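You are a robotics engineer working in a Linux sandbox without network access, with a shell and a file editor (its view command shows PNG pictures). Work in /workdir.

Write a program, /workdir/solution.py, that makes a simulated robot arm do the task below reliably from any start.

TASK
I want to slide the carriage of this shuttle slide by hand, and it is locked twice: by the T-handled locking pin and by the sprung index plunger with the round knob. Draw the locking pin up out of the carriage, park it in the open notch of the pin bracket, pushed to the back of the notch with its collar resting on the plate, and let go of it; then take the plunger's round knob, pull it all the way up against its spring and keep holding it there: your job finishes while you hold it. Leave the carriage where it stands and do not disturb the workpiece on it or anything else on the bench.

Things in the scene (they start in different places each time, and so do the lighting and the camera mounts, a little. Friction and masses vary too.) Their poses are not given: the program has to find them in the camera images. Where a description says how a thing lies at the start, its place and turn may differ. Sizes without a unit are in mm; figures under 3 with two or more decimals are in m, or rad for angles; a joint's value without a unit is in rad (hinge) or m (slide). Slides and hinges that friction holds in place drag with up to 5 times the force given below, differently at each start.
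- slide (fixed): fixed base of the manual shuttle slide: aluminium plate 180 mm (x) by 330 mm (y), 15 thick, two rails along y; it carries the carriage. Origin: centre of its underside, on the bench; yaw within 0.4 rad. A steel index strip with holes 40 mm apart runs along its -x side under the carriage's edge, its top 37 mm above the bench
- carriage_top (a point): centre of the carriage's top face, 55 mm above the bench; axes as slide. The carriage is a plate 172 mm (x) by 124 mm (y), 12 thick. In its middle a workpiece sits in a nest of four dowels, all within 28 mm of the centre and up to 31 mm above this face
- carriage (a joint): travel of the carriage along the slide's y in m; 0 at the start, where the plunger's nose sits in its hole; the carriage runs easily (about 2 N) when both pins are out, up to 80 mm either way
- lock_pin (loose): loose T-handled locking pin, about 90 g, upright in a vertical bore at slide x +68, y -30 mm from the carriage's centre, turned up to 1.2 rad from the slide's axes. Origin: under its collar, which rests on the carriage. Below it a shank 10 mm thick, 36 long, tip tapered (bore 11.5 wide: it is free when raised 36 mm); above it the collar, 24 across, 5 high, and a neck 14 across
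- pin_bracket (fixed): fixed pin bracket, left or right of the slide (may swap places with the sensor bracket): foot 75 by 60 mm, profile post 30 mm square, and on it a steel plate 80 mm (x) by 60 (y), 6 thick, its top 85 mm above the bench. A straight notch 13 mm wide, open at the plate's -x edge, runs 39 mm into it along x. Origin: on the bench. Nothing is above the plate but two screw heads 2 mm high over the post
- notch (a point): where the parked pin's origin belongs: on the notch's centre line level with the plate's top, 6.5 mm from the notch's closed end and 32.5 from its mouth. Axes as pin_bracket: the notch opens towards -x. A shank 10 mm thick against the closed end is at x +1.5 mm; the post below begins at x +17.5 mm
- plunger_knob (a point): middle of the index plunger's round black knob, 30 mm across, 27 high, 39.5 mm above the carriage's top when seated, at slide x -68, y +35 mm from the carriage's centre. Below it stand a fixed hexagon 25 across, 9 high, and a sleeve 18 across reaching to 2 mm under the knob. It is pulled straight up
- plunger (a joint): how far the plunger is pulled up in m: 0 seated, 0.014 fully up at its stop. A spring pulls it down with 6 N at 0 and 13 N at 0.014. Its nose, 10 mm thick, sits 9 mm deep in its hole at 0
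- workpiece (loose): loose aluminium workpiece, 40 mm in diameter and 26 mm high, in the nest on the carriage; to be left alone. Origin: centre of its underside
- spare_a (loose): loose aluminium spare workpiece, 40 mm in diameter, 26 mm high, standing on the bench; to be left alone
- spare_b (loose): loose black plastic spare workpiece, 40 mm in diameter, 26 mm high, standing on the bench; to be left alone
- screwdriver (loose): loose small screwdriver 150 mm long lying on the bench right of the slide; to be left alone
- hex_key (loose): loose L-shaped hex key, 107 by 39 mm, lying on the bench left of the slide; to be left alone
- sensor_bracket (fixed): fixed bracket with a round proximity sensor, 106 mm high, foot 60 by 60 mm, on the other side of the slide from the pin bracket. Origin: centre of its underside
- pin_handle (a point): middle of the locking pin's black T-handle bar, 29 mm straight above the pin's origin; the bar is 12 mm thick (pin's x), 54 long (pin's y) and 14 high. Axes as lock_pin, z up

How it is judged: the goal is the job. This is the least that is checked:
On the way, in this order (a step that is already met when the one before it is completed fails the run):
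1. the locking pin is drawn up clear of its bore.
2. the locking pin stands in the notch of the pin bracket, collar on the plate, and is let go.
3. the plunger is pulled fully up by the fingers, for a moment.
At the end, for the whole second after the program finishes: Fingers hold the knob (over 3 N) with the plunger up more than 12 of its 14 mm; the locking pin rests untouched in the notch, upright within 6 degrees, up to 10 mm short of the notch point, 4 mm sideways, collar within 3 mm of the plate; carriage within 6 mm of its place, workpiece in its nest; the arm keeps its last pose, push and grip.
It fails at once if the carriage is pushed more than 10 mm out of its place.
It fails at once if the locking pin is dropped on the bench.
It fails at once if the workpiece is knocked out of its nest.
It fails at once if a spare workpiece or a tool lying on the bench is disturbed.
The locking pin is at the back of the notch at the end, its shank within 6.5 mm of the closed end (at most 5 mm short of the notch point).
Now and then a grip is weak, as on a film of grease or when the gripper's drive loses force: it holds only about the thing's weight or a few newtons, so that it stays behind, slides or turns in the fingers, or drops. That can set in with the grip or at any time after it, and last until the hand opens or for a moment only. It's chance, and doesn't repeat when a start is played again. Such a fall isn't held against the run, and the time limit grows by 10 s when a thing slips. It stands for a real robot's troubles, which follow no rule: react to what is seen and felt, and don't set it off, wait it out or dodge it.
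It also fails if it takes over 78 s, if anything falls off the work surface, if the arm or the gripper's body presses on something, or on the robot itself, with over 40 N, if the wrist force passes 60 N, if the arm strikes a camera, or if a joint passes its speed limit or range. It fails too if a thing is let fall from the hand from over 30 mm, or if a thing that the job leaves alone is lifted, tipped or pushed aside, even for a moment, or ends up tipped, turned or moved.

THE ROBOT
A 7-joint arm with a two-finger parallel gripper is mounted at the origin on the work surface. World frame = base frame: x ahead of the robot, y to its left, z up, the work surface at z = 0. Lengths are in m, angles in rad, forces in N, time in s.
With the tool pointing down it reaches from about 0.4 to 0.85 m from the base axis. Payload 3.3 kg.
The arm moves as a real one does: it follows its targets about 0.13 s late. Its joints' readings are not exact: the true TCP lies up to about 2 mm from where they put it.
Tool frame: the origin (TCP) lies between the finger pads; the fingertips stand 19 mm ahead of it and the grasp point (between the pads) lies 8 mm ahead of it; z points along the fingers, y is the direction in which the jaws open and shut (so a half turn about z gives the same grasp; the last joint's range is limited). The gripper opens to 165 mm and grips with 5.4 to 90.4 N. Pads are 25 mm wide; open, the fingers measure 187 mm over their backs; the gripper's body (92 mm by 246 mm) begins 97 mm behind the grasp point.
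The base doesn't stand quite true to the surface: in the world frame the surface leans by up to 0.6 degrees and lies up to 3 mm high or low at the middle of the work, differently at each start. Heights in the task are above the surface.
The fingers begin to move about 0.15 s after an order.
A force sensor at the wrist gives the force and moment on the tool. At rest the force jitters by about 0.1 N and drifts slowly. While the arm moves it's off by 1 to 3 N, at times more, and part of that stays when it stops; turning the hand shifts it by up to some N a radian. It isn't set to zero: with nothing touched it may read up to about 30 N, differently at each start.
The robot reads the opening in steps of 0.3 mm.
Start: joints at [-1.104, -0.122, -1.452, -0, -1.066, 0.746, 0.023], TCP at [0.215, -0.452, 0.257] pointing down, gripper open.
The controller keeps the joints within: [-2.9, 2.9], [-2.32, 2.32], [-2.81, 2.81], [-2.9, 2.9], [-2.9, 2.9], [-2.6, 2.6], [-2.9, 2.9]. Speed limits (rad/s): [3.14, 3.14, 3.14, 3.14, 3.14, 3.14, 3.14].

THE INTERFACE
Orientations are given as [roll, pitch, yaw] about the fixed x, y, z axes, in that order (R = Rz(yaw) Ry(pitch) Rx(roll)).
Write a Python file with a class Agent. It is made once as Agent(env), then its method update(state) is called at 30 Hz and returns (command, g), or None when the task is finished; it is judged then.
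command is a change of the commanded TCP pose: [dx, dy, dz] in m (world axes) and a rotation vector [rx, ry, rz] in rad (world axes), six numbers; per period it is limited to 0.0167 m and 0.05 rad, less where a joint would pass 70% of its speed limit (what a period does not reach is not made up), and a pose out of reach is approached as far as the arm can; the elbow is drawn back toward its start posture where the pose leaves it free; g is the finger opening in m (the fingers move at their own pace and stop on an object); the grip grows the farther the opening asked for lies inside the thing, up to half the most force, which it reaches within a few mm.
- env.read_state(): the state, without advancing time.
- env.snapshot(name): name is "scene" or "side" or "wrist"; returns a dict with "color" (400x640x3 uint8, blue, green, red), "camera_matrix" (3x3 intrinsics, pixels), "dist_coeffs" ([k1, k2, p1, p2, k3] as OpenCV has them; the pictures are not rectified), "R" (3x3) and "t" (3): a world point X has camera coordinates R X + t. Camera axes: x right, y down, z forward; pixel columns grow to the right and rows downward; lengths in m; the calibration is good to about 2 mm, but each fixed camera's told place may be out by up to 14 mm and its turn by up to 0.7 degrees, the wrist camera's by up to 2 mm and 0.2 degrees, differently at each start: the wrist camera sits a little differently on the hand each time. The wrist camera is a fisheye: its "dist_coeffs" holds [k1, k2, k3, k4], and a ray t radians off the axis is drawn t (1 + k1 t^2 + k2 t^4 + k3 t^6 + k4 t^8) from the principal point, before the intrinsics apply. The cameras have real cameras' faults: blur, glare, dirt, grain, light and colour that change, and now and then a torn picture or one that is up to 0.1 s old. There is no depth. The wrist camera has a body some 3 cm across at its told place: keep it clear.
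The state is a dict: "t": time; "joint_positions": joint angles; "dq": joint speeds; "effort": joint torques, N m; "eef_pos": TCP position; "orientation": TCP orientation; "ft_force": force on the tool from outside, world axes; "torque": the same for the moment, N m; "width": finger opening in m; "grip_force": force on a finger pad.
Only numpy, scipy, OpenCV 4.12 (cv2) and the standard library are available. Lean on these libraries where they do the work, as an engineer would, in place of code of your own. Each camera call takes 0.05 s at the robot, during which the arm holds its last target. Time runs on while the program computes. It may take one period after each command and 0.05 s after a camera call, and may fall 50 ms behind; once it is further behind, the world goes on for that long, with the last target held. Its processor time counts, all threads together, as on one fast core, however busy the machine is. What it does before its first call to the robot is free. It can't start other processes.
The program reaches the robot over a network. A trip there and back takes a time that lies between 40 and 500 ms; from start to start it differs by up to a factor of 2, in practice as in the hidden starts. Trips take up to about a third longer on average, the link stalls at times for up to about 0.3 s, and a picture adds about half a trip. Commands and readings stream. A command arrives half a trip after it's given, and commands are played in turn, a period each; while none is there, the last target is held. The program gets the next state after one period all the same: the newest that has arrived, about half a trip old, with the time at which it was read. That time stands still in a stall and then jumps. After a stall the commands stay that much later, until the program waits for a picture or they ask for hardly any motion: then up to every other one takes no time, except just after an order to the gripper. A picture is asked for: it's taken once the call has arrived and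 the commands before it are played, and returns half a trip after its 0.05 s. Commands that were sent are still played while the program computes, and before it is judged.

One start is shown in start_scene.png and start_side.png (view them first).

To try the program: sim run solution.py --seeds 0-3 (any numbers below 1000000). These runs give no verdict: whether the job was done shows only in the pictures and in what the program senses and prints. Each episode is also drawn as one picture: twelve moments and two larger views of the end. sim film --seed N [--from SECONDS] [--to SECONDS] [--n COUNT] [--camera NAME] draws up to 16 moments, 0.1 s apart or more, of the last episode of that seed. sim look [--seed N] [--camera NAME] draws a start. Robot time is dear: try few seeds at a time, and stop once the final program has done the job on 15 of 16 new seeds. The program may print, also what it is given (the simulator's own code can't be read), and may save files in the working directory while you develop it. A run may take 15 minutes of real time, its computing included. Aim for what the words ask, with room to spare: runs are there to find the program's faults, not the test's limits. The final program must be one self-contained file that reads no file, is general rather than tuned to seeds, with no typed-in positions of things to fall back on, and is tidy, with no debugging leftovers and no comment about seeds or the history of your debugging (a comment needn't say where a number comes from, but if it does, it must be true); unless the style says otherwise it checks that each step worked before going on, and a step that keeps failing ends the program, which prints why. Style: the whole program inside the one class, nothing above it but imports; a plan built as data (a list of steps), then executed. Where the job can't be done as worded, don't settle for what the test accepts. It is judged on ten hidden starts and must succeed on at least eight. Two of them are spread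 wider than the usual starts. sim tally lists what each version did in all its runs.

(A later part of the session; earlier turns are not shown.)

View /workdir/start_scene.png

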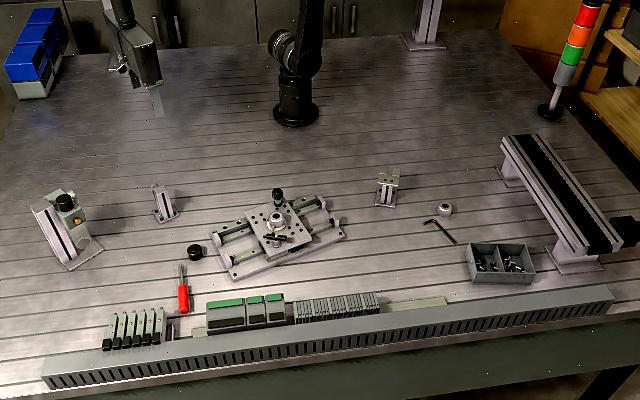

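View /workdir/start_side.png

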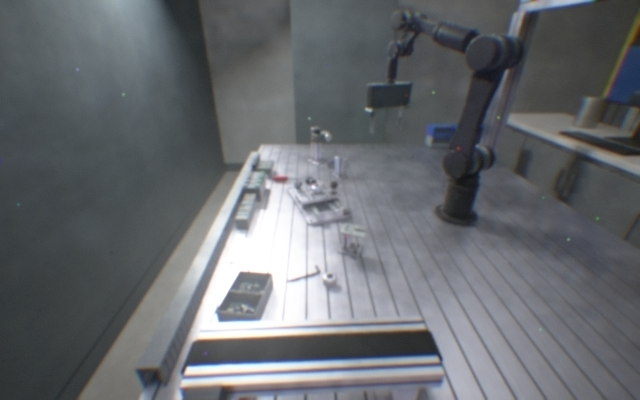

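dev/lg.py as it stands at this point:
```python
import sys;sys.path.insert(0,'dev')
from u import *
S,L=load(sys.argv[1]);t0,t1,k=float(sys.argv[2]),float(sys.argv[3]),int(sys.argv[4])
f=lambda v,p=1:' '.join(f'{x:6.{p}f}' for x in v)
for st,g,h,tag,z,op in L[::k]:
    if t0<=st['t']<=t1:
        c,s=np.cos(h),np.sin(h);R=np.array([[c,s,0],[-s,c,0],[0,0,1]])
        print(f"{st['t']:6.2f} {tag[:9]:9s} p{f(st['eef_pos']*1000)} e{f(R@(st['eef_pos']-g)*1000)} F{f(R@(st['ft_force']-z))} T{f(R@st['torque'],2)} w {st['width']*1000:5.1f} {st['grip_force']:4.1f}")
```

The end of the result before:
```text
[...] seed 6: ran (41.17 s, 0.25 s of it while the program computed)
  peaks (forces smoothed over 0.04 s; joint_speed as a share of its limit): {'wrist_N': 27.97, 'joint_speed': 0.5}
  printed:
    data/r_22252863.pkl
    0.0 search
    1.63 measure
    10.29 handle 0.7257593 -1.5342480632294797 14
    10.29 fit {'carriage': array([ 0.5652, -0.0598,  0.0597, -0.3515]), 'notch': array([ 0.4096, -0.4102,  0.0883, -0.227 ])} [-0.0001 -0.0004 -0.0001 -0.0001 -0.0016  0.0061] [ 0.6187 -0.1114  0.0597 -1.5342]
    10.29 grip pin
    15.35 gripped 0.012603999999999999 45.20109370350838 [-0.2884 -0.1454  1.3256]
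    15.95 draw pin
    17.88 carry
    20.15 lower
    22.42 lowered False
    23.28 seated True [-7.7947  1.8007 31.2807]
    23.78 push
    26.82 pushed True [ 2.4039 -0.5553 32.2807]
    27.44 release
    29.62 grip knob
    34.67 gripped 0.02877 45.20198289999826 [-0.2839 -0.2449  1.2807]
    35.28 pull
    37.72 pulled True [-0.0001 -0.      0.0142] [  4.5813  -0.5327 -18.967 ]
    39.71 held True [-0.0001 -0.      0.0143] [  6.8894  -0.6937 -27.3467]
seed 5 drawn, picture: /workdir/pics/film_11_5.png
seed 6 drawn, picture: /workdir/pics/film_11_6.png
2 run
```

```bash
cd /workdir; python3 dev/lg.py data/r_22252845.pkl 11 18.6 4;  python3 dev/lg.py data/r_22252845.pkl 21 30 2; python3 dev/lg.py data/r_22252845.pkl 35.5 42 3
```

View /workdir/pics/film_11_5.png

```text
 11.10 grip pin  p 547.5  -31.7  148.4 e -26.0   31.6    5.0 F   2.7  -14.3   -3.2 T -0.80  -0.13  -0.02 w  40.0  0.0
 11.23 grip pin  p 557.9  -46.0  147.4 e -19.9   34.2    4.9 F   0.4  -15.8   -3.5 T -0.81   0.03  -0.14 w  40.0  0.0
 11.37 grip pin  p 568.3  -60.2  146.3 e -13.9   33.7    4.7 F  -2.7  -15.1   -3.4 T -0.82   0.19  -0.25 w  40.0  0.0
 11.49 grip pin  p 577.5  -72.9  145.4 e  -9.0   31.5    4.4 F  -4.1  -14.3   -2.7 T -0.81   0.30  -0.33 w  40.0  0.0
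 11.63 grip pin  p 587.3  -86.0  144.4 e  -5.1   24.8    4.0 F  -4.7  -14.9   -2.1 T -0.81   0.40  -0.42 w  40.0  0.0
 11.77 grip pin  p 595.9  -96.4  143.6 e  -2.6   17.1    3.5 F  -6.9  -15.0   -3.0 T -0.82   0.43  -0.50 w  40.0  0.0
 11.90 grip pin  p 601.6 -104.5  143.0 e  -2.1    9.2    3.0 F  -7.3  -15.8   -3.0 T -0.81   0.47  -0.53 w  40.0  0.0
 12.03 grip pin  p 605.3 -110.4  142.6 e  -2.3    2.2    2.6 F  -6.8  -15.1   -2.1 T -0.82   0.48  -0.56 w  40.0  0.0
 12.17 grip pin  p 606.9 -113.7  142.4 e  -2.9   -1.4    2.4 F  -6.6  -15.1   -2.7 T -0.82   0.50  -0.55 w  40.0  0.0
 12.30 grip pin  p 607.1 -113.8  142.5 e  -2.7   -1.7    2.5 F  -6.8  -14.2   -3.0 T -0.80   0.50  -0.56 w  40.0  0.0
 12.43 grip pin  p 607.4 -111.8  142.6 e  -1.4   -0.1    2.6 F  -7.0  -14.9   -2.9 T -0.82   0.49  -0.58 w  40.0  0.0
 12.57 grip pin  p 607.0 -111.6  142.7 e  -1.5    0.2    2.7 F  -6.8  -14.8   -2.8 T -0.82   0.50  -0.57 w  40.0  0.0
 12.69 grip pin  p 606.6 -111.3  142.3 e  -1.7    0.7    2.3 F  -7.0  -15.0   -3.0 T -0.84   0.53  -0.59 w  40.0  0.0
 12.83 grip pin  p 607.4 -111.4  141.7 e  -1.1    0.2    1.7 F  -6.9  -15.1   -2.9 T -0.84   0.53  -0.57 w  40.0  0.0
 12.97 grip pin  p 607.9 -111.5  141.0 e  -0.8   -0.2    1.0 F  -7.0  -14.8   -2.9 T -0.79   0.48  -0.57 w  40.0  0.0
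 13.10 grip pin  p 608.5 -111.6  140.4 e  -0.4   -0.6    0.4 F  -6.8  -14.3   -3.0 T -0.82   0.49  -0.56 w  40.0  0.0
 13.23 grip pin  p 608.8 -111.7  140.1 e  -0.1   -0.8    0.1 F  -7.0  -14.5   -3.1 T -0.79   0.49  -0.57 w  40.0  0.0
 13.37 grip pin  p 608.9 -111.7  139.9 e  -0.0   -0.9    2.6 F   0.2   -0.3    0.1 T -0.82   0.50  -0.58 w  40.0  0.0
 13.50 grip pin  p 609.1 -111.7  139.9 e   0.1   -1.0    7.9 F  -0.1   -0.2    0.2 T -0.82   0.51  -0.56 w  40.0  0.0
 13.63 grip pin  p 610.1 -111.9  139.6 e   0.9   -1.7   12.8 F  -0.2   -0.1    0.5 T -0.81   0.48  -0.58 w  40.0  0.0
 13.76 grip pin  p 610.6 -112.0  135.2 e   1.2   -2.0   13.8 F   0.3   -0.9    0.5 T -0.82   0.49  -0.57 w  40.0  0.0
 13.90 grip pin  p 609.0 -111.8  128.6 e   0.0   -1.0   12.6 F   0.4    0.1    0.1 T -0.82   0.50  -0.57 w  40.0  0.0
 14.03 grip pin  p 608.9 -111.8  122.9 e  -0.1   -1.0   12.2 F   0.1    0.1    0.1 T -0.84   0.49  -0.58 w  40.0  0.0
 14.17 grip pin  p 608.8 -111.8  117.5 e  -0.2   -0.9   12.0 F  -0.3    0.3    0.6 T -0.80   0.50  -0.60 w  40.0  0.0
 14.30 grip pin  p 608.8 -111.7  112.1 e  -0.1   -0.8   12.0 F   0.4   -0.1    0.2 T -0.83   0.51  -0.57 w  40.0  0.0
 14.43 grip pin  p 608.9 -111.6  106.8 e  -0.0   -0.7   12.0 F   0.4   -0.5    0.2 T -0.79   0.48  -0.56 w  40.0  0.0
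 14.56 grip pin  p 608.9 -111.5  101.8 e   0.1   -0.7   12.3 F   0.0   -0.4    0.9 T -0.81   0.51  -0.58 w  40.0  0.0
 14.70 grip pin  p 608.9 -111.4   96.2 e   0.1   -0.6   12.0 F   0.2    0.0    0.2 T -0.81   0.49  -0.59 w  40.0  0.0
 14.83 grip pin  p 608.9 -111.4   90.8 e   0.1   -0.6    8.0 F  -0.2   -0.4    1.0 T -0.82   0.49  -0.58 w  40.0  0.0
 14.97 grip pin  p 608.9 -111.4   85.5 e   0.1   -0.6    2.7 F   0.4   -0.2    0.2 T -0.82   0.50  -0.58 w  40.0  0.0
 15.10 grip pin  p 608.6 -111.4   82.8 e  -0.1   -0.4   -0.1 F   0.1    0.5   -0.2 T -0.79   0.49  -0.57 w  40.0  0.0
 15.23 grip pin  p 608.9 -111.4   82.7 e   0.1   -0.7   -0.2 F   0.0    0.1    0.1 T -0.81   0.50  -0.58 w  40.0  0.0
 15.26 grip pin  p 608.9 -111.4   82.7 e   0.1   -0.7   -0.2 F  -0.2    0.2    0.0 T -0.82   0.51  -0.59 w  40.0  0.0
 15.49 grip pin  p 609.0 -111.4   82.7 e   0.2   -0.7   -0.2 F  -0.0    0.2    0.1 T -0.80   0.50  -0.57 w  17.5  0.0
 15.63 grip pin  p 609.0 -111.5   82.7 e   0.2   -0.7   -0.2 F   0.1    0.2   -0.4 T -0.80   0.50  -0.58 w  12.9 45.2
 15.77 grip pin  p 609.0 -111.5   82.7 e   0.2   -0.7   -0.2 F  -0.1    0.0    0.2 T -0.80   0.49  -0.58 w  12.9 45.2
 15.90 grip pin  p 609.0 -111.5   82.7 e   0.2   -0.7   -0.2 F  -0.3    0.1   -0.2 T -0.78   0.52  -0.57 w  12.9 45.2
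 16.03 gripped   p 609.0 -111.5   82.7 e   0.2   -0.7   -0.2 F  -0.0    0.4    0.5 T -0.76   0.55  -0.56 w  12.9 45.2
 16.16 gripped   p 609.1 -111.5   82.7 e   0.2   -0.8   -0.2 F  -0.3    0.3    1.0 T -0.75   0.56  -0.58 w  12.9 45.2
 16.30 gripped   p 609.1 -111.5   82.7 e   0.2   -0.8   -0.2 F  -0.2    0.2    1.3 T -0.73   0.58  -0.56 w  12.9 45.2
 16.43 gripped   p 609.1 -111.5   82.7 e   0.2   -0.8   -0.2 F  -0.0    0.0    1.5 T -0.76   0.55  -0.59 w  12.9 45.2
 16.56 draw pin  p 609.1 -111.5   82.7 e   0.2   -0.8   -1.2 F   0.1   -0.0    1.8 T -0.79   0.52  -0.58 w  12.9 45.2
 16.70 draw pin  p 609.1 -111.5   82.6 e   0.2   -0.8   -5.2 F  -0.1    0.0    2.1 T -0.82   0.48  -0.58 w  12.9 45.2
 16.83 draw pin  p 609.1 -111.5   82.6 e   0.2   -0.8   -9.2 F   0.2    0.1    3.2 T -0.80   0.48  -0.57 w  12.9 45.2
 16.97 draw pin  p 608.4 -111.3   83.4 e  -0.3   -0.3  -12.4 F   0.6   -0.1   -0.8 T -0.82   0.49  -0.57 w  12.9 45.2
 17.09 draw pin  p 608.1 -111.3   86.8 e  -0.5   -0.1  -13.0 F   0.6    0.2   -0.8 T -0.80   0.46  -0.58 w  12.9 45.2
 17.23 draw pin  p 608.4 -111.4   92.2 e  -0.3   -0.3  -11.7 F   0.2   -0.3   -1.1 T -0.81   0.51  -0.55 w  12.9 45.2
 17.36 draw pin  p 608.8 -111.4   97.3 e   0.0   -0.6  -10.5 F  -0.0    0.2   -0.6 T -0.80   0.50  -0.57 w  12.9 45.2
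 17.50 draw pin  p 608.8 -111.4  102.2 e  -0.0   -0.5   -9.7 F   0.1    0.2   -0.9 T -0.77   0.51  -0.56 w  12.9 45.2
 17.62 draw pin  p 608.4 -111.4  106.1 e  -0.2   -0.3   -9.7 F  -0.2   -0.1   -1.4 T -0.80   0.49  -0.58 w  12.9 45.2
 17.77 draw pin  p 608.0 -111.3  110.4 e  -0.6   -0.0   -9.4 F   0.4    0.5   -2.0 T -0.82   0.48  -0.57 w  12.9 45.2
 17.89 draw pin  p 608.3 -111.3  114.2 e  -0.4   -0.2   -9.7 F  -0.2   -0.5   -2.1 T -0.81   0.48  -0.59 w  12.9 45.2
 18.03 draw pin  p 608.6 -111.4  118.5 e  -0.1   -0.4  -12.0 F   0.5    0.3   -0.6 T -0.80   0.50  -0.57 w  12.9 45.2
 18.16 draw pin  p 608.7 -111.4  122.2 e  -0.0   -0.5  -30.0 F  -0.3    0.1   -0.9 T -0.81   0.51  -0.59 w  12.9 45.2
 18.30 draw pin  p 608.3 -111.3  127.9 e  -0.3   -0.2  -51.2 F  -0.5    0.7   -3.1 T -0.80   0.49  -0.57 w  12.9 45.2
 18.43 draw pin  p 608.3 -111.3  145.2 e  -0.4   -0.2  -52.3 F   0.8   -0.4   -1.9 T -0.78   0.50  -0.57 w  12.9 45.2
 18.57 carry     p 609.4 -111.5  171.5 e   2.9   -0.5  -28.5 F   1.7   -0.6   -1.5 T -0.80   0.49  -0.57 w  12.9 45.2
 21.03 carry     p 396.3 -329.1  159.8 e  -0.3   -0.4   -0.6 F   0.2    0.1   -0.8 T -0.86   0.36  -0.52 w  12.9 45.2
 21.09 carry     p 396.1 -329.2  159.7 e  -0.5   -0.4   -0.7 F   0.1   -0.1   -1.0 T -0.86   0.37  -0.50 w  12.9 45.2
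 21.16 carry     p 396.0 -329.2  159.6 e  -0.6   -0.4   -0.8 F   0.3    0.1   -0.9 T -0.87   0.35  -0.52 w  12.9 45.2
 21.23 carry     p 395.9 -329.2  159.6 e  -0.6   -0.3   -0.8 F   0.2   -0.1   -1.0 T -0.87   0.35  -0.51 w  12.9 45.2
 21.30 carry     p 395.9 -329.2  159.6 e  -0.6   -0.3   -0.9 F   0.3   -0.0   -0.9 T -0.88   0.35  -0.53 w  12.9 45.2
 21.37 carry     p 395.9 -329.2  159.6 e  -0.6   -0.3   -0.9 F   0.3    0.1   -0.7 T -0.88   0.34  -0.50 w  12.9 45.2
 21.43 carry     p 395.9 -329.2  159.6 e  -0.7   -0.3   -0.9 F   0.2    0.0   -0.8 T -0.86   0.33  -0.51 w  12.9 45.2
 21.50 lower     p 395.9 -329.2  159.6 e  -0.7   -0.3   -0.2 F  -0.1    0.1    0.0 T -0.86   0.34  -0.52 w  12.9 45.2
 21.57 lower     p 395.9 -329.2  159.7 e  -0.7   -0.4    1.3 F   0.0    0.0    0.2 T -0.87   0.34  -0.51 w  12.9 45.2
 21.62 lower     p 395.9 -329.2  159.9 e  -0.6   -0.4    2.8 F   0.0    0.0   -0.0 T -0.87   0.35  -0.51 w  12.9 45.2
 21.69 lower     p 395.9 -329.2  160.1 e  -0.6   -0.4    4.3 F   0.0   -0.1   -0.1 T -0.87   0.35  -0.51 w  12.9 45.2
 21.77 lower     p 396.0 -329.2  160.2 e  -0.6   -0.4    5.7 F  -0.1   -0.2    0.5 T -0.89   0.33  -0.53 w  12.9 45.2
 21.83 lower     p 395.8 -329.1  159.6 e  -0.7   -0.2    6.5 F   0.7   -0.3    0.1 T -0.89   0.36  -0.50 w  12.9 45.2
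 21.90 lower     p 395.7 -328.9  158.6 e  -0.7    0.0    6.7 F   0.1    0.2    0.1 T -0.85   0.34  -0.51 w  12.9 45.2
 21.97 lower     p 395.8 -328.8  157.4 e  -0.6    0.0    6.9 F  -0.3   -0.3   -0.1 T -0.87   0.34  -0.51 w  12.9 45.2
 22.03 lower     p 396.0 -328.8  156.3 e  -0.4   -0.0    7.1 F  -0.3   -0.0    0.3 T -0.86   0.34  -0.52 w  12.9 45.2
 22.10 lower     p 396.1 -328.8  155.1 e  -0.3   -0.1    7.3 F   0.3   -0.1   -0.1 T -0.88   0.34  -0.50 w  12.9 45.2
 22.16 lower     p 396.2 -328.8  154.1 e  -0.2   -0.1    7.6 F   0.1    0.2   -0.2 T -0.87   0.36  -0.51 w  12.9 45.2
 22.23 lower     p 396.3 -328.8  152.8 e  -0.1   -0.1    7.6 F   0.1    0.3    0.0 T -0.85   0.35  -0.52 w  12.9 45.2
 22.30 lower     p 396.3 -328.8  151.5 e  -0.1   -0.2    7.6 F   0.3    0.4   -0.1 T -0.86   0.32  -0.52 w  12.9 45.2
 22.37 lower     p 396.3 -328.7  150.0 e  -0.1   -0.1    7.4 F  -0.0    0.2    0.3 T -0.85   0.34  -0.53 w  12.9 45.2
 22.43 lower     p 396.3 -328.7  148.4 e  -0.1   -0.1    7.2 F  -0.1    0.4    0.4 T -0.85   0.35  -0.51 w  12.9 45.2
 22.49 lower     p 396.3 -328.7  147.1 e  -0.1   -0.1    7.2 F  -0.3    0.1    0.3 T -0.83   0.36  -0.50 w  12.9 45.2
 22.57 lower     p 396.3 -328.7  145.4 e  -0.1   -0.0    6.8 F  -0.2   -0.3   -0.1 T -0.86   0.35  -0.51 w  12.9 45.2
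 22.63 lower     p 396.3 -328.7  144.0 e  -0.1   -0.0    6.7 F  -0.3   -0.0    0.1 T -0.85   0.35  -0.53 w  12.9 45.2
 22.70 lower     p 396.3 -328.7  142.6 e  -0.1   -0.0    6.6 F  -0.1    0.4    0.2 T -0.86   0.37  -0.51 w  12.9 45.2
 22.77 lower     p 396.2 -328.7  141.2 e  -0.1   -0.0    6.6 F   0.2    0.1    0.1 T -0.84   0.34  -0.52 w  12.9 45.2
 22.83 lower     p 396.2 -328.7  139.9 e  -0.1   -0.0    6.6 F  -0.7   -0.1   -0.0 T -0.85   0.34  -0.51 w  12.9 45.2
 22.90 lower     p 396.3 -328.7  138.5 e  -0.1   -0.0    6.5 F  -0.3    0.3   -0.0 T -0.85   0.35  -0.51 w  12.9 45.2
 22.96 lower     p 396.3 -328.7  137.4 e  -0.1   -0.0    6.7 F  -0.1    0.6   -0.4 T -0.85   0.35  -0.51 w  12.9 45.2
 23.03 lower     p 396.2 -328.7  135.9 e  -0.1   -0.0    6.5 F  -0.1   -0.0    0.0 T -0.85   0.36  -0.51 w  12.9 45.2
 23.10 lower     p 396.2 -328.7  134.5 e  -0.1   -0.0    6.5 F  -0.0   -0.2   -0.5 T -0.85   0.36  -0.50 w  12.9 45.2
 23.17 lower     p 396.3 -328.7  133.2 e  -0.1   -0.0    6.5 F  -0.5    0.1   -0.3 T -0.86   0.36  -0.50 w  12.9 45.2
 23.23 lower     p 396.2 -328.7  132.1 e  -0.1   -0.0    6.7 F  -0.3    0.2    0.1 T -0.86   0.35  -0.53 w  12.9 45.2
 23.29 lower     p 396.2 -328.7  130.7 e  -0.1   -0.0    6.7 F  -0.7    0.6   -0.1 T -0.85   0.35  -0.52 w  12.9 45.2
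 23.36 lower     p 396.3 -328.7  129.4 e  -0.1   -0.0    6.7 F  -0.2   -0.1    0.1 T -0.86   0.36  -0.52 w  12.9 45.2
 23.43 lower     p 396.3 -328.7  127.9 e  -0.1   -0.0    6.5 F   0.2   -0.3   -0.2 T -0.85   0.34  -0.50 w  12.9 45.2
 23.50 lower     p 396.2 -328.7  126.6 e  -0.1   -0.0    6.5 F   0.1    0.4    0.1 T -0.86   0.34  -0.52 w  12.9 45.2
 23.57 lower     p 396.3 -328.7  125.3 e  -0.1   -0.0    6.5 F  -0.5    0.2   -0.0 T -0.85   0.36  -0.52 w  12.9 45.2
 23.62 lower     p 396.3 -328.7  124.1 e  -0.1   -0.0    6.7 F  -0.7    0.2   -0.3 T -0.86   0.37  -0.52 w  12.9 45.2
 23.70 lower     p 396.2 -328.7  122.6 e  -0.1   -0.0    6.5 F  -0.8    0.1   -0.5 T -0.86   0.36  -0.52 w  12.9 45.2
 23.77 lowered   p 396.2 -328.7  121.3 e  -0.1   -0.0    6.1 F  -0.2    0.1   -0.4 T -0.86   0.36  -0.52 w  12.9 45.2
 23.83 lowered   p 396.2 -328.7  120.0 e  -0.1   -0.0    5.2 F   0.1    0.1   -0.6 T -0.87   0.35  -0.53 w  12.9 45.2
 23.90 lowered   p 396.2 -328.7  118.7 e  -0.1   -0.0    4.2 F  -0.2    0.3   -0.1 T -0.88   0.35  -0.51 w  12.9 45.2
 23.97 lowered   p 396.2 -328.7  117.4 e  -0.1   -0.0    3.3 F  -0.5    0.0    0.0 T -0.87   0.36  -0.51 w  12.9 45.2
 24.03 lowered   p 396.2 -328.6  116.3 e  -0.2    0.1    2.7 F  -0.7    0.3   -0.3 T -0.86   0.36  -0.51 w  12.9 45.2
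 24.10 lowered   p 396.2 -328.6  115.6 e  -0.2    0.1    2.4 F  -0.4   -0.1   -0.2 T -0.88   0.36  -0.52 w  12.9 45.2
 24.17 lowered   p 396.2 -328.7  115.2 e  -0.1   -0.0    2.3 F  -0.4    0.1    0.0 T -0.87   0.37  -0.52 w  12.9 45.2
 24.23 lowered   p 396.3 -328.7  114.8 e  -0.1   -0.0    2.3 F  -0.4    0.2   -0.2 T -0.87   0.37  -0.52 w  12.9 45.2
 24.30 lowered   p 396.3 -328.7  114.4 e  -0.1   -0.0    2.3 F  -0.2    0.2    0.1 T -0.86   0.36  -0.53 w  12.9 45.2
 24.37 lowered   p 396.3 -328.7  114.0 e  -0.1   -0.0    2.4 F  -0.5   -0.2   -0.1 T -0.87   0.36  -0.53 w  12.9 45.2
 24.43 lowered   p 396.3 -328.7  113.6 e  -0.1   -0.0    2.3 F  -0.1    0.3   -0.1 T -0.85   0.37  -0.53 w  12.9 45.2
 24.50 lowered   p 396.3 -328.7  113.2 e  -0.1   -0.0    2.3 F  -0.3    0.2   -0.2 T -0.87   0.36  -0.52 w  12.9 45.2
 24.57 lowered   p 396.3 -328.7  112.8 e  -0.1   -0.0    2.3 F  -0.3   -0.1   -0.5 T -0.86   0.36  -0.52 w  12.9 45.2
 24.63 lowered   p 396.2 -328.7  112.3 e  -0.1   -0.0    2.3 F  -0.1    0.1   -0.5 T -0.85   0.38  -0.53 w  12.9 45.2
 24.70 lowered   p 396.2 -328.7  111.9 e  -0.1   -0.0    2.3 F  -0.3    0.1   -0.3 T -0.85   0.35  -0.52 w  12.9 45.2
 24.77 lowered   p 396.2 -328.7  111.5 e  -0.1   -0.0    2.3 F  -0.2    0.2   -0.2 T -0.86   0.35  -0.53 w  12.9 45.2
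 24.83 lowered   p 396.2 -328.7  111.1 e  -0.1   -0.0    2.3 F  -0.3    0.0   -0.3 T -0.87   0.35  -0.51 w  12.9 45.2
 24.90 lowered   p 396.2 -328.7  110.7 e  -0.1   -0.0    2.3 F  -0.1   -0.2    0.2 T -0.86   0.36  -0.53 w  12.9 45.2
 24.97 lowered   p 396.3 -328.7  110.7 e  -0.1   -0.1    2.6 F  -0.1    0.6    3.0 T -0.76   0.39  -0.51 w  12.9 45.2
 25.03 seated    p 396.4 -328.8  110.6 e  -0.1   -0.2   -0.0 F  -0.5    0.9    5.6 T -0.66   0.46  -0.52 w  12.9 45.2
 25.10 seated    p 396.5 -328.9  110.6 e  -0.0   -0.3   -0.0 F  -0.9    1.1    7.9 T -0.54   0.50  -0.52 w  12.9 45.2
 25.17 seated    p 396.6 -329.0  110.6 e   0.0   -0.4   -0.1 F  -0.9    1.5    9.5 T -0.49   0.53  -0.51 w  12.9 45.2
 25.23 seated    p 396.6 -329.0  110.6 e   0.1   -0.5   -0.1 F  -0.7    1.2    9.4 T -0.52   0.54  -0.52 w  12.9 45.2
 25.30 seated    p 396.6 -329.0  110.6 e   0.1   -0.5   -0.1 F  -0.8    1.2    9.8 T -0.52   0.53  -0.50 w  12.9 45.2
 25.37 seated    p 396.6 -329.0  110.6 e   0.1   -0.5   -0.1 F  -0.7    1.2    9.8 T -0.52   0.53  -0.52 w  12.9 45.2
 25.43 seated    p 396.6 -329.0  110.6 e   0.1   -0.5   -0.1 F  -0.6    0.9    9.5 T -0.59   0.52  -0.51 w  12.9 45.2
 25.49 seated    p 396.6 -329.0  110.6 e   0.1   -0.5   -0.1 F  -0.6    1.0    9.6 T -0.60   0.50  -0.51 w  12.9 45.2
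 25.56 push      p 396.6 -329.0  110.6 e   0.1   -0.5   -0.6 F  -0.6    1.0    9.5 T -0.60   0.49  -0.52 w  12.9 45.2
 25.63 push      p 396.6 -329.0  110.6 e   0.1   -0.5   -1.1 F  -0.6    1.1    9.2 T -0.63   0.51  -0.51 w  12.9 45.2
 25.70 push      p 396.6 -329.0  110.6 e   0.1   -0.5   -1.1 F  -0.8    0.9    9.4 T -0.64   0.49  -0.51 w  12.9 45.2
< truncated lines 129-130 >
...   0.44  -0.51 w  12.9 45.2
 25.90 push      p 396.6 -329.0  110.6 e   0.1   -0.5   -1.0 F  -0.5    0.0    7.8 T -0.85   0.42  -0.52 w  12.9 45.2
 25.97 push      p 396.6 -329.0  110.6 e  -0.2   -0.5   -1.0 F   0.3   -0.6   -0.9 T -0.87   0.40  -0.51 w  12.9 45.2
 26.03 push      p 396.6 -329.0  110.6 e  -0.5   -0.5   -1.0 F   0.1   -0.4   -0.9 T -0.91   0.40  -0.51 w  12.9 45.2
 26.10 push      p 396.6 -329.0  110.6 e  -1.0   -0.4   -1.0 F   0.3   -0.7   -1.0 T -0.90   0.40  -0.54 w  12.9 45.2
 26.17 push      p 396.6 -329.0  110.6 e  -1.4   -0.5   -1.0 F   0.1   -0.4   -1.2 T -0.91   0.40  -0.53 w  12.9 45.2
 26.23 push      p 396.6 -329.0  110.6 e  -1.7   -0.5   -1.0 F   0.2   -0.7   -1.9 T -0.93   0.47  -0.51 w  12.9 45.2
 26.29 push      p 396.6 -329.0  110.6 e  -2.1   -0.5   -1.0 F  -0.1   -0.6   -2.7 T -0.94   0.43  -0.52 w  12.9 45.2
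 26.37 push      p 396.6 -329.0  110.7 e  -2.5   -0.5   -1.0 F   0.3   -0.5   -3.9 T -0.94   0.47  -0.52 w  12.9 45.2
 26.43 push      p 396.6 -329.0  110.7 e  -2.9   -0.5   -1.0 F   0.2   -0.6   -5.8 T -0.94   0.44  -0.52 w  12.9 45.2
 26.50 push      p 396.6 -329.0  110.7 e  -3.3   -0.4   -1.0 F   0.5   -0.6   -7.3 T -0.92   0.40  -0.53 w  12.9 45.2
 26.57 push      p 396.7 -328.7  110.7 e  -3.5   -0.3   -1.0 F   0.5   -0.4   -8.2 T -0.90   0.38  -0.50 w  12.9 45.2
 26.62 push      p 396.9 -328.3  110.7 e  -3.5    0.1   -0.9 F   0.5   -0.3   -9.1 T -0.85   0.34  -0.50 w  12.9 45.2
 26.70 push      p 397.6 -327.4  111.0 e  -3.0    0.5   -0.7 F   0.2   -0.3   -8.9 T -0.85   0.37  -0.52 w  12.9 45.2
 26.77 push      p 398.6 -326.8  111.3 e  -2.2    0.6   -0.4 F   0.5   -0.3   -9.0 T -0.87   0.36  -0.51 w  12.9 45.2
 26.82 push      p 399.6 -326.1  111.5 e  -1.4    0.9   -0.2 F  -0.3   -0.5   -8.6 T -0.86   0.37  -0.52 w  12.9 45.2
 26.90 push      p 400.3 -325.7  111.7 e  -1.0    0.9    0.1 F   0.4   -0.2   -8.8 T -0.84   0.37  -0.51 w  12.9 45.2
 26.96 push      p 400.5 -325.7  111.8 e  -1.2    0.8    0.2 F   0.3   -0.2   -8.8 T -0.85   0.39  -0.50 w  12.9 45.2
 27.02 push      p 400.8 -325.7  111.9 e  -1.4    0.7    0.3 F   0.3   -0.4   -8.7 T -0.86   0.36  -0.52 w  12.9 45.2
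 27.10 push      p 401.0 -325.7  112.0 e  -1.6    0.7    0.3 F   0.0   -0.5   -8.7 T -0.86   0.37  -0.50 w  12.9 45.2
 27.17 push      p 401.2 -325.7  112.0 e  -1.8    0.6    0.3 F   0.2   -0.3   -8.8 T -0.84   0.36  -0.53 w  12.9 45.2
 27.23 push      p 401.6 -325.7  112.0 e  -1.9    0.4    0.4 F   0.2   -0.3   -8.8 T -0.86   0.36  -0.54 w  12.9 45.2
 27.30 push      p 401.9 -325.7  112.1 e  -1.9    0.2    0.4 F   0.1    0.1   -9.0 T -0.86   0.36  -0.52 w  12.9 45.2
 27.37 push      p 402.3 -325.6  112.1 e  -2.0    0.2    0.4 F   0.2   -0.1   -9.1 T -0.84   0.37  -0.53 w  12.9 45.2
 27.43 push      p 402.6 -325.5  112.1 e  -2.0    0.1    0.4 F   0.3   -0.4   -9.1 T -0.84   0.37  -0.53 w  12.9 45.2
 27.49 push      p 403.0 -325.4  112.1 e  -2.1    0.1    0.5 F   0.3   -0.1   -8.7 T -0.85   0.36  -0.51 w  12.9 45.2
 27.57 push      p 403.4 -325.2  112.1 e  -2.0    0.0    0.5 F   0.4   -0.3   -8.5 T -0.84   0.36  -0.52 w  12.9 45.2
 27.63 push      p 403.8 -325.1  112.1 e  -2.0    0.0    0.5 F  -0.0   -0.1   -8.6 T -0.84   0.35  -0.52 w  12.9 45.2
 27.70 push      p 404.1 -324.9  112.1 e  -2.0    0.0    0.5 F  -0.2   -0.2   -8.7 T -0.86   0.37  -0.54 w  12.9 45.2
 27.76 push      p 404.5 -324.7  112.1 e  -2.0    0.0    0.5 F   0.2   -0.4   -8.7 T -0.84   0.36  -0.51 w  12.9 45.2
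 27.83 push      p 404.9 -324.5  112.1 e  -2.0    0.0    0.5 F   0.0   -0.1   -9.0 T -0.85   0.38  -0.52 w  12.9 45.2
 27.90 push      p 405.2 -324.4  112.1 e  -2.0    0.0    0.5 F   0.4   -0.1   -8.9 T -0.86   0.37  -0.53 w  12.9 45.2
 27.97 push      p 405.5 -324.2  112.1 e  -2.0    0.0    0.5 F  -0.3   -0.5   -8.5 T -0.88   0.55  -0.52 w  12.9 45.2
 28.03 push      p 405.5 -324.2  112.1 e  -2.4    0.1    0.4 F  -0.7   -0.1   -8.2 T -0.82   0.56  -0.52 w  12.9 45.2
 28.10 push      p 405.6 -324.3  112.0 e  -2.9   -0.1    0.4 F  -0.2   -0.3   -8.8 T -0.81   0.52  -0.53 w  12.9 45.2
 28.17 push      p 405.7 -324.6  112.0 e  -3.3   -0.4    0.4 F  -0.5   -0.3   -9.0 T -0.84   0.52  -0.53 w  12.9 45.2
 28.23 push      p 405.9 -324.8  112.1 e  -3.6   -0.6    0.4 F  -1.1   -0.7   -8.8 T -0.88   0.66  -0.50 w  12.9 45.2
 28.30 push      p 406.1 -324.6  112.1 e  -3.7   -0.6    0.4 F  -1.8   -0.6   -8.8 T -0.94   0.91  -0.52 w  12.9 45.2
 28.37 push      p 406.1 -324.5  112.1 e  -4.0   -0.5    0.4 F  -2.4   -0.5   -8.5 T -0.89   1.01  -0.52 w  12.9 45.2
 28.43 push      p 406.2 -324.5  112.1 e  -4.4   -0.5    0.4 F  -2.1   -0.2   -8.3 T -0.83   1.07  -0.50 w  12.9 45.2
 28.50 push      p 406.3 -324.4  112.1 e  -4.6   -0.5    0.4 F  -3.3   -0.2   -8.2 T -0.88   1.29  -0.50 w  12.9 45.2
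 28.57 pushed    p 406.6 -324.3  112.1 e   0.2   -0.5    0.4 F  -5.1   -0.6   -7.8 T -1.00   1.75  -0.50 w  12.9 45.2
 28.62 pushed    p 406.8 -324.1  112.1 e   0.4   -0.4    0.4 F  -6.6   -1.1   -8.0 T -1.08   2.07  -0.50 w  12.9 45.2
 28.70 pushed    p 406.9 -323.9  112.0 e   0.5   -0.3    0.4 F  -7.4   -0.9   -7.5 T -1.09   2.25  -0.51 w  12.9 45.2
 28.77 pushed    p 406.8 -324.0  112.0 e   0.4   -0.3    0.4 F  -5.9    0.0   -8.0 T -0.84   1.84  -0.50 w  12.9 45.2
 28.83 pushed    p 406.5 -324.4  112.1 e  -0.0   -0.6    0.4 F  -3.8    0.1   -9.5 T -0.78   1.35  -0.51 w  12.9 45.2
 28.90 pushed    p 406.5 -324.5  112.3 e  -0.0   -0.7    0.6 F  -4.0   -0.3   -9.5 T -0.84   1.35  -0.51 w  12.9 45.2
 28.97 pushed    p 406.5 -324.5  112.4 e  -0.0   -0.7    0.7 F  -3.9   -0.2   -9.3 T -0.85   1.44  -0.52 w  12.9 45.2
 29.03 pushed    p 406.5 -324.5  112.4 e  -0.0   -0.7    0.7 F  -4.2   -0.3   -8.8 T -0.88   1.50  -0.52 w  12.9 45.2
 29.10 pushed    p 406.5 -324.5  112.4 e  -0.0   -0.6    1.2 F  -4.1   -0.5   -9.2 T -0.92   1.52  -0.52 w  12.9 45.2
 29.17 pushed    p 406.5 -324.4  112.3 e  -0.0   -0.6    1.7 F  -4.3   -0.7   -8.9 T -0.95   1.52  -0.52 w  12.9 45.2
 29.23 release   p 406.5 -324.4  112.4 e  -0.0   -0.6    1.7 F  -4.3   -0.7   -9.0 T -1.02   1.52  -0.51 w  12.9 45.2
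 29.29 release   p 406.5 -324.4  112.3 e  -0.0   -0.6    1.7 F  -4.1   -0.7   -8.7 T -1.04   1.52  -0.51 w  12.9 45.2
 29.36 release   p 406.4 -324.3  112.2 e  -0.1   -0.4    1.5 F  -4.7   -0.6   -7.8 T -0.97   1.51  -0.53 w  12.9 45.2
 29.43 release   p 406.2 -324.1  111.7 e  -0.1   -0.1    1.1 F  -4.2   -0.4   -8.3 T -0.95   1.49  -0.51 w  12.9 45.2
 29.50 release   p 406.1 -324.0  111.5 e  -0.1   -0.0    0.8 F  -4.0   -0.7   -8.3 T -0.92   1.48  -0.51 w  12.9 45.2
 29.57 release   p 408.8 -322.3  111.4 e   3.0    0.4    0.7 F   0.5   -0.7   -7.7 T -0.89   0.37  -0.54 w  21.6  0.0
 29.63 release   p 410.8 -320.9  111.5 e   5.4    0.7    0.8 F   3.7    1.2   -7.7 T -0.69   0.06  -0.53 w  34.5  0.0
 29.70 release   p 410.1 -321.7  111.5 e   4.4    0.4    0.8 F   0.1   -0.1   -7.9 T -0.87   0.38  -0.52 w  38.6  0.0
 29.77 release   p 409.0 -321.9  111.5 e   3.4    0.6    0.8 F  -0.6    0.7   -7.9 T -0.78   0.42  -0.52 w  39.7  0.0
 29.82 release   p 408.7 -322.3  111.5 e   2.9    0.4    0.8 F  -0.3   -0.3   -7.8 T -0.87   0.38  -0.53 w  40.0  0.0
 29.90 release   p 408.3 -322.5  111.4 e   2.5    0.4    0.8 F   0.6   -0.1   -7.5 T -0.82   0.34  -0.54 w  40.0  0.0
 29.96 release   p 407.9 -322.9  111.4 e   1.9    0.2    0.8 F   0.6   -0.2   -7.9 T -0.88   0.36  -0.52 w  40.0  0.0
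 35.56 grip knob p 496.1  -11.4  111.9 e   0.5   -0.3    9.6 F   0.0   -0.7    0.3 T -0.76  -0.32  -0.10 w  55.1  0.0
 35.66 grip knob p 496.1  -11.4  107.9 e   0.6   -0.2    5.6 F  -0.4   -0.3   -0.0 T -0.76  -0.34  -0.11 w  55.1  0.0
 35.75 grip knob p 496.0  -11.4  104.5 e   0.5   -0.3    2.1 F  -0.1    0.2   -0.6 T -0.76  -0.34  -0.12 w  55.1  0.0
 35.86 grip knob p 495.9  -11.4  102.7 e   0.4   -0.3    0.3 F   0.2    0.3   -0.6 T -0.78  -0.32  -0.12 w  55.1  0.0
 35.96 grip knob p 496.1  -11.4  102.5 e   0.6   -0.2    0.1 F   0.0    0.3    0.2 T -0.73  -0.33  -0.11 w  55.1  0.0
 36.06 grip knob p 496.2  -11.4  102.5 e   0.7   -0.2    0.1 F   0.2    0.2   -0.1 T -0.75  -0.33  -0.09 w  55.1  0.0
 36.15 grip knob p 496.2  -11.4  102.5 e   0.6   -0.2    0.1 F   0.0    0.3    0.1 T -0.74  -0.33  -0.11 w  53.2  0.0
 36.26 grip knob p 496.2  -11.4  102.4 e   0.6   -0.2    0.1 F   0.1    0.4    0.3 T -0.76  -0.32  -0.11 w  30.4  0.0
 36.36 grip knob p 496.2  -11.3  102.4 e   0.7   -0.1    0.1 F  -0.3    1.6    0.3 T -0.34  -0.22  -0.10 w  28.8 45.2
 36.46 grip knob p 496.2  -11.3  102.4 e   0.7   -0.1    0.1 F  -0.2    1.4   -0.1 T -0.40  -0.24  -0.12 w  28.8 45.2
 36.56 grip knob p 496.2  -11.3  102.4 e   0.6   -0.1    0.1 F  -0.1    1.4    0.2 T -0.39  -0.24  -0.10 w  28.8 45.2
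 36.66 grip knob p 496.2  -11.3  102.4 e   0.6   -0.1    0.1 F  -0.3    1.5    1.0 T -0.39  -0.22  -0.11 w  28.8 45.2
 36.76 gripped   p 496.2  -11.3  102.4 e   0.7   -0.1    0.1 F  -0.4    1.4    1.1 T -0.41  -0.20  -0.10 w  28.8 45.2
 36.86 gripped   p 496.2  -11.3  102.4 e   0.7   -0.1    0.1 F  -0.3    1.3    1.1 T -0.41  -0.18  -0.11 w  28.8 45.2
 36.96 gripped   p 496.2  -11.3  102.4 e   0.7   -0.1    0.1 F  -0.4    1.5    1.3 T -0.40  -0.19  -0.11 w  28.8 45.2
 37.06 gripped   p 496.2  -11.3  102.4 e   0.7   -0.1    0.0 F  -0.6    1.5    1.4 T -0.40  -0.17  -0.09 w  28.8 45.2
 37.16 gripped   p 496.2  -11.3  102.4 e   0.7   -0.1    0.0 F  -0.5    1.5    1.7 T -0.40  -0.17  -0.10 w  28.8 45.2
 37.19 gripped   p 496.2  -11.3  102.4 e   0.7   -0.1    0.0 F  -0.6    1.4    1.8 T -0.43  -0.17  -0.10 w  28.8 45.2
 37.19 pull      p 496.2  -11.3  102.4 e   0.7   -0.1   -0.5 F  -0.6    1.4    1.8 T -0.43  -0.17  -0.10 w  28.8 45.2
 37.46 pull      p 496.2  -11.3  102.4 e   0.7   -0.2   -1.2 F  -1.0    1.1    2.3 T -0.43  -0.11  -0.09 w  28.8 45.2
 37.56 pull      p 496.3  -11.3  102.4 e   0.7   -0.1   -1.8 F  -0.5    1.1    2.1 T -0.44  -0.14  -0.11 w  28.8 45.2
 37.66 pull      p 496.2  -11.3  102.4 e   0.7   -0.2   -2.5 F  -0.3    1.5    1.9 T -0.41  -0.22  -0.11 w  28.8 45.2
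 37.76 pull      p 496.2  -11.3  102.4 e   0.7   -0.1   -3.2 F  -0.2    1.4    1.6 T -0.39  -0.25  -0.11 w  28.8 45.2
 37.85 pull      p 496.2  -11.3  102.4 e   0.7   -0.2   -3.9 F  -0.2    1.4    1.6 T -0.38  -0.25  -0.11 w  28.8 45.2
 37.95 pull      p 496.2  -11.3  102.4 e   0.7   -0.2   -4.6 F  -0.3    1.3    1.7 T -0.38  -0.25  -0.09 w  28.8 45.2
 38.06 pull      p 496.2  -11.2  102.5 e   0.6   -0.2   -5.2 F   1.0    2.0   -4.4 T -0.34  -0.56  -0.10 w  28.8 45.2
 38.16 pull      p 496.2  -11.2  102.9 e   0.6   -0.2   -5.5 F   1.8    1.9   -7.1 T -0.25  -0.81  -0.10 w  28.8 45.2
 38.26 pull      p 496.2  -11.3  104.1 e   0.6   -0.2   -5.0 F   2.5    1.7   -7.6 T -0.26  -0.87  -0.09 w  28.8 45.2
 38.36 pull      p 496.2  -11.3  105.5 e   0.6   -0.2   -4.3 F   3.1    1.7   -8.7 T -0.27  -0.91  -0.11 w  28.8 45.2
 38.46 pull      p 496.2  -11.3  106.7 e   0.6   -0.2   -3.8 F   3.0    1.4   -9.0 T -0.31  -0.95  -0.09 w  28.8 45.2
 38.55 pull      p 496.2  -11.3  107.7 e   0.6   -0.2   -3.5 F   2.7    1.2   -9.8 T -0.33  -0.99  -0.10 w  28.8 45.2
 38.66 pull      p 496.2  -11.3  108.7 e   0.6   -0.2   -3.2 F   2.8    1.4   -9.9 T -0.34  -1.00  -0.10 w  28.8 45.2
 38.76 pull      p 496.2  -11.3  109.5 e   0.6   -0.2   -3.1 F   2.9    1.2  -10.6 T -0.33  -1.06  -0.09 w  28.8 45.2
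 38.86 pull      p 496.1  -11.3  110.3 e   0.6   -0.2   -3.0 F   3.1    1.0  -11.1 T -0.36  -1.07  -0.10 w  28.8 45.2
 38.96 pull      p 496.1  -11.3  111.0 e   0.6   -0.2   -3.0 F   3.3    1.4  -11.5 T -0.34  -1.09  -0.10 w  28.8 45.2
 39.06 pull      p 496.1  -11.3  111.7 e   0.6   -0.2   -3.0 F   3.5    1.1  -11.8 T -0.37  -1.14  -0.08 w  28.8 45.2
 39.16 pull      p 496.1  -11.3  112.4 e   0.6   -0.2   -2.9 F   3.7    0.9  -11.8 T -0.39  -1.17  -0.10 w  28.8 45.2
 39.26 pull      p 496.1  -11.3  113.1 e   0.6   -0.2   -2.9 F   4.2    1.1  -12.2 T -0.39  -1.19  -0.11 w  28.8 45.2
 39.36 pull      p 496.1  -11.3  113.8 e   0.6   -0.2   -2.9 F   3.8    1.3  -12.8 T -0.41  -1.21  -0.12 w  28.8 45.2
 39.46 pull      p 496.1  -11.3  114.5 e   0.6   -0.2   -2.9 F   3.9    0.9  -13.0 T -0.40  -1.24  -0.09 w  28.8 45.2
 39.56 pull      p 496.1  -11.3  115.2 e   0.6   -0.2   -2.9 F   4.1    1.3  -13.1 T -0.42  -1.26  -0.10 w  28.8 45.2
 39.66 pull      p 496.1  -11.3  115.9 e   0.6   -0.2   -2.9 F   4.3    1.4  -14.2 T -0.43  -1.30  -0.12 w  28.8 45.2
 39.76 pull      p 496.1  -11.3  116.6 e   0.6   -0.2   -2.9 F   4.3    1.1  -15.9 T -0.43  -1.32  -0.10 w  28.8 45.2
 39.86 pulled    p 496.1  -11.3  116.6 e   0.5   -0.2   -3.4 F   5.4    1.2  -19.7 T -0.36  -1.62  -0.11 w  28.8 45.2
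 39.95 pulled    p 496.1  -11.3  116.7 e   0.5   -0.2   -3.3 F   6.1    1.3  -22.8 T -0.31  -1.81  -0.11 w  28.8 45.1
 40.06 pulled    p 496.1  -11.3  116.7 e   0.5   -0.3   -3.3 F   6.9    1.5  -26.0 T -0.27  -2.03  -0.10 w  28.8 45.1
 40.15 pulled    p 496.0  -11.3  116.8 e   0.5   -0.3   -3.3 F   7.6    1.6  -28.8 T -0.23  -2.20  -0.10 w  28.8 45.1
 40.26 pulled    p 496.0  -11.3  116.8 e   0.5   -0.3   -3.3 F   8.2    1.9  -29.8 T -0.24  -2.26  -0.10 w  28.8 45.1
 40.36 pulled    p 496.0  -11.3  116.8 e   0.5   -0.3   -3.3 F   8.3    2.0  -29.7 T -0.22  -2.27  -0.10 w  28.8 45.1
 40.45 pulled    p 496.0  -11.3  116.8 e   0.5   -0.3   -3.3 F   7.9    1.8  -29.9 T -0.21  -2.28  -0.10 w  28.8 45.1
 40.56 pulled    p 496.0  -11.3  116.8 e   0.5   -0.3   -3.3 F   8.0    1.9  -29.9 T -0.21  -2.27  -0.11 w  28.8 45.1
 40.66 pulled    p 496.0  -11.3  116.8 e   0.5   -0.3   -3.3 F   7.8    2.1  -30.0 T -0.22  -2.29  -0.09 w  28.8 45.1
 40.76 pulled    p 496.0  -11.3  116.8 e   0.5   -0.3   -3.3 F   8.1    1.7  -29.7 T -0.23  -2.27  -0.10 w  28.8 45.1
 40.85 pulled    p 496.0  -11.3  116.8 e   0.5   -0.3   -3.3 F   8.2    1.8  -29.9 T -0.22  -2.30  -0.10 w  28.8 45.1
 40.96 pulled    p 496.0  -11.3  116.8 e   0.5   -0.3   -3.3 F   8.1    1.6  -29.9 T -0.22  -2.28  -0.10 w  28.8 45.1
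 41.05 pulled    p 496.0  -11.3  116.8 e   0.5   -0.3   -3.3 F   8.0    1.7  -29.8 T -0.21  -2.30  -0.10 w  28.8 45.1
 41.15 pulled    p 496.0  -11.3  116.8 e   0.5   -0.3   -3.3 F   8.0    1.6  -29.8 T -0.23  -2.29  -0.10 w  28.8 45.1
 41.26 pulled    p 496.0  -11.3  116.8 e   0.5   -0.3   -3.3 F   8.1    1.8  -29.8 T -0.22  -2.28  -0.11 w  28.8 45.1
 41.36 pulled    p 496.0  -11.3  116.8 e   0.5   -0.3   -3.3 F   8.1    1.8  -30.0 T -0.21  -2.29  -0.10 w  28.8 45.1
 41.46 pulled    p 496.0  -11.3  116.8 e   0.5   -0.3   -3.3 F   8.4    1.7  -29.9 T -0.21  -2.28  -0.09 w  28.8 45.1
 41.56 pulled    p 496.0  -11.3  116.8 e   0.5   -0.3   -3.3 F   8.0    1.8  -29.9 T -0.21  -2.28  -0.08 w  28.8 45.1
 41.65 pulled    p 496.0  -11.3  116.8 e   0.5   -0.3   -3.3 F   8.3    2.0  -29.7 T -0.18  -2.29  -0.09 w  28.8 45.1
 41.76 pulled    p 496.0  -11.3  116.8 e   0.5   -0.3   -3.3 F   8.2    2.0  -29.7 T -0.20  -2.28  -0.09 w  28.8 45.1
 41.86 held      p 496.0  -11.3  116.8 e   0.5   -0.3   -3.3 F   8.1    1.6  -29.9 T -0.22  -2.29  -0.10 w  28.8 45.1
```

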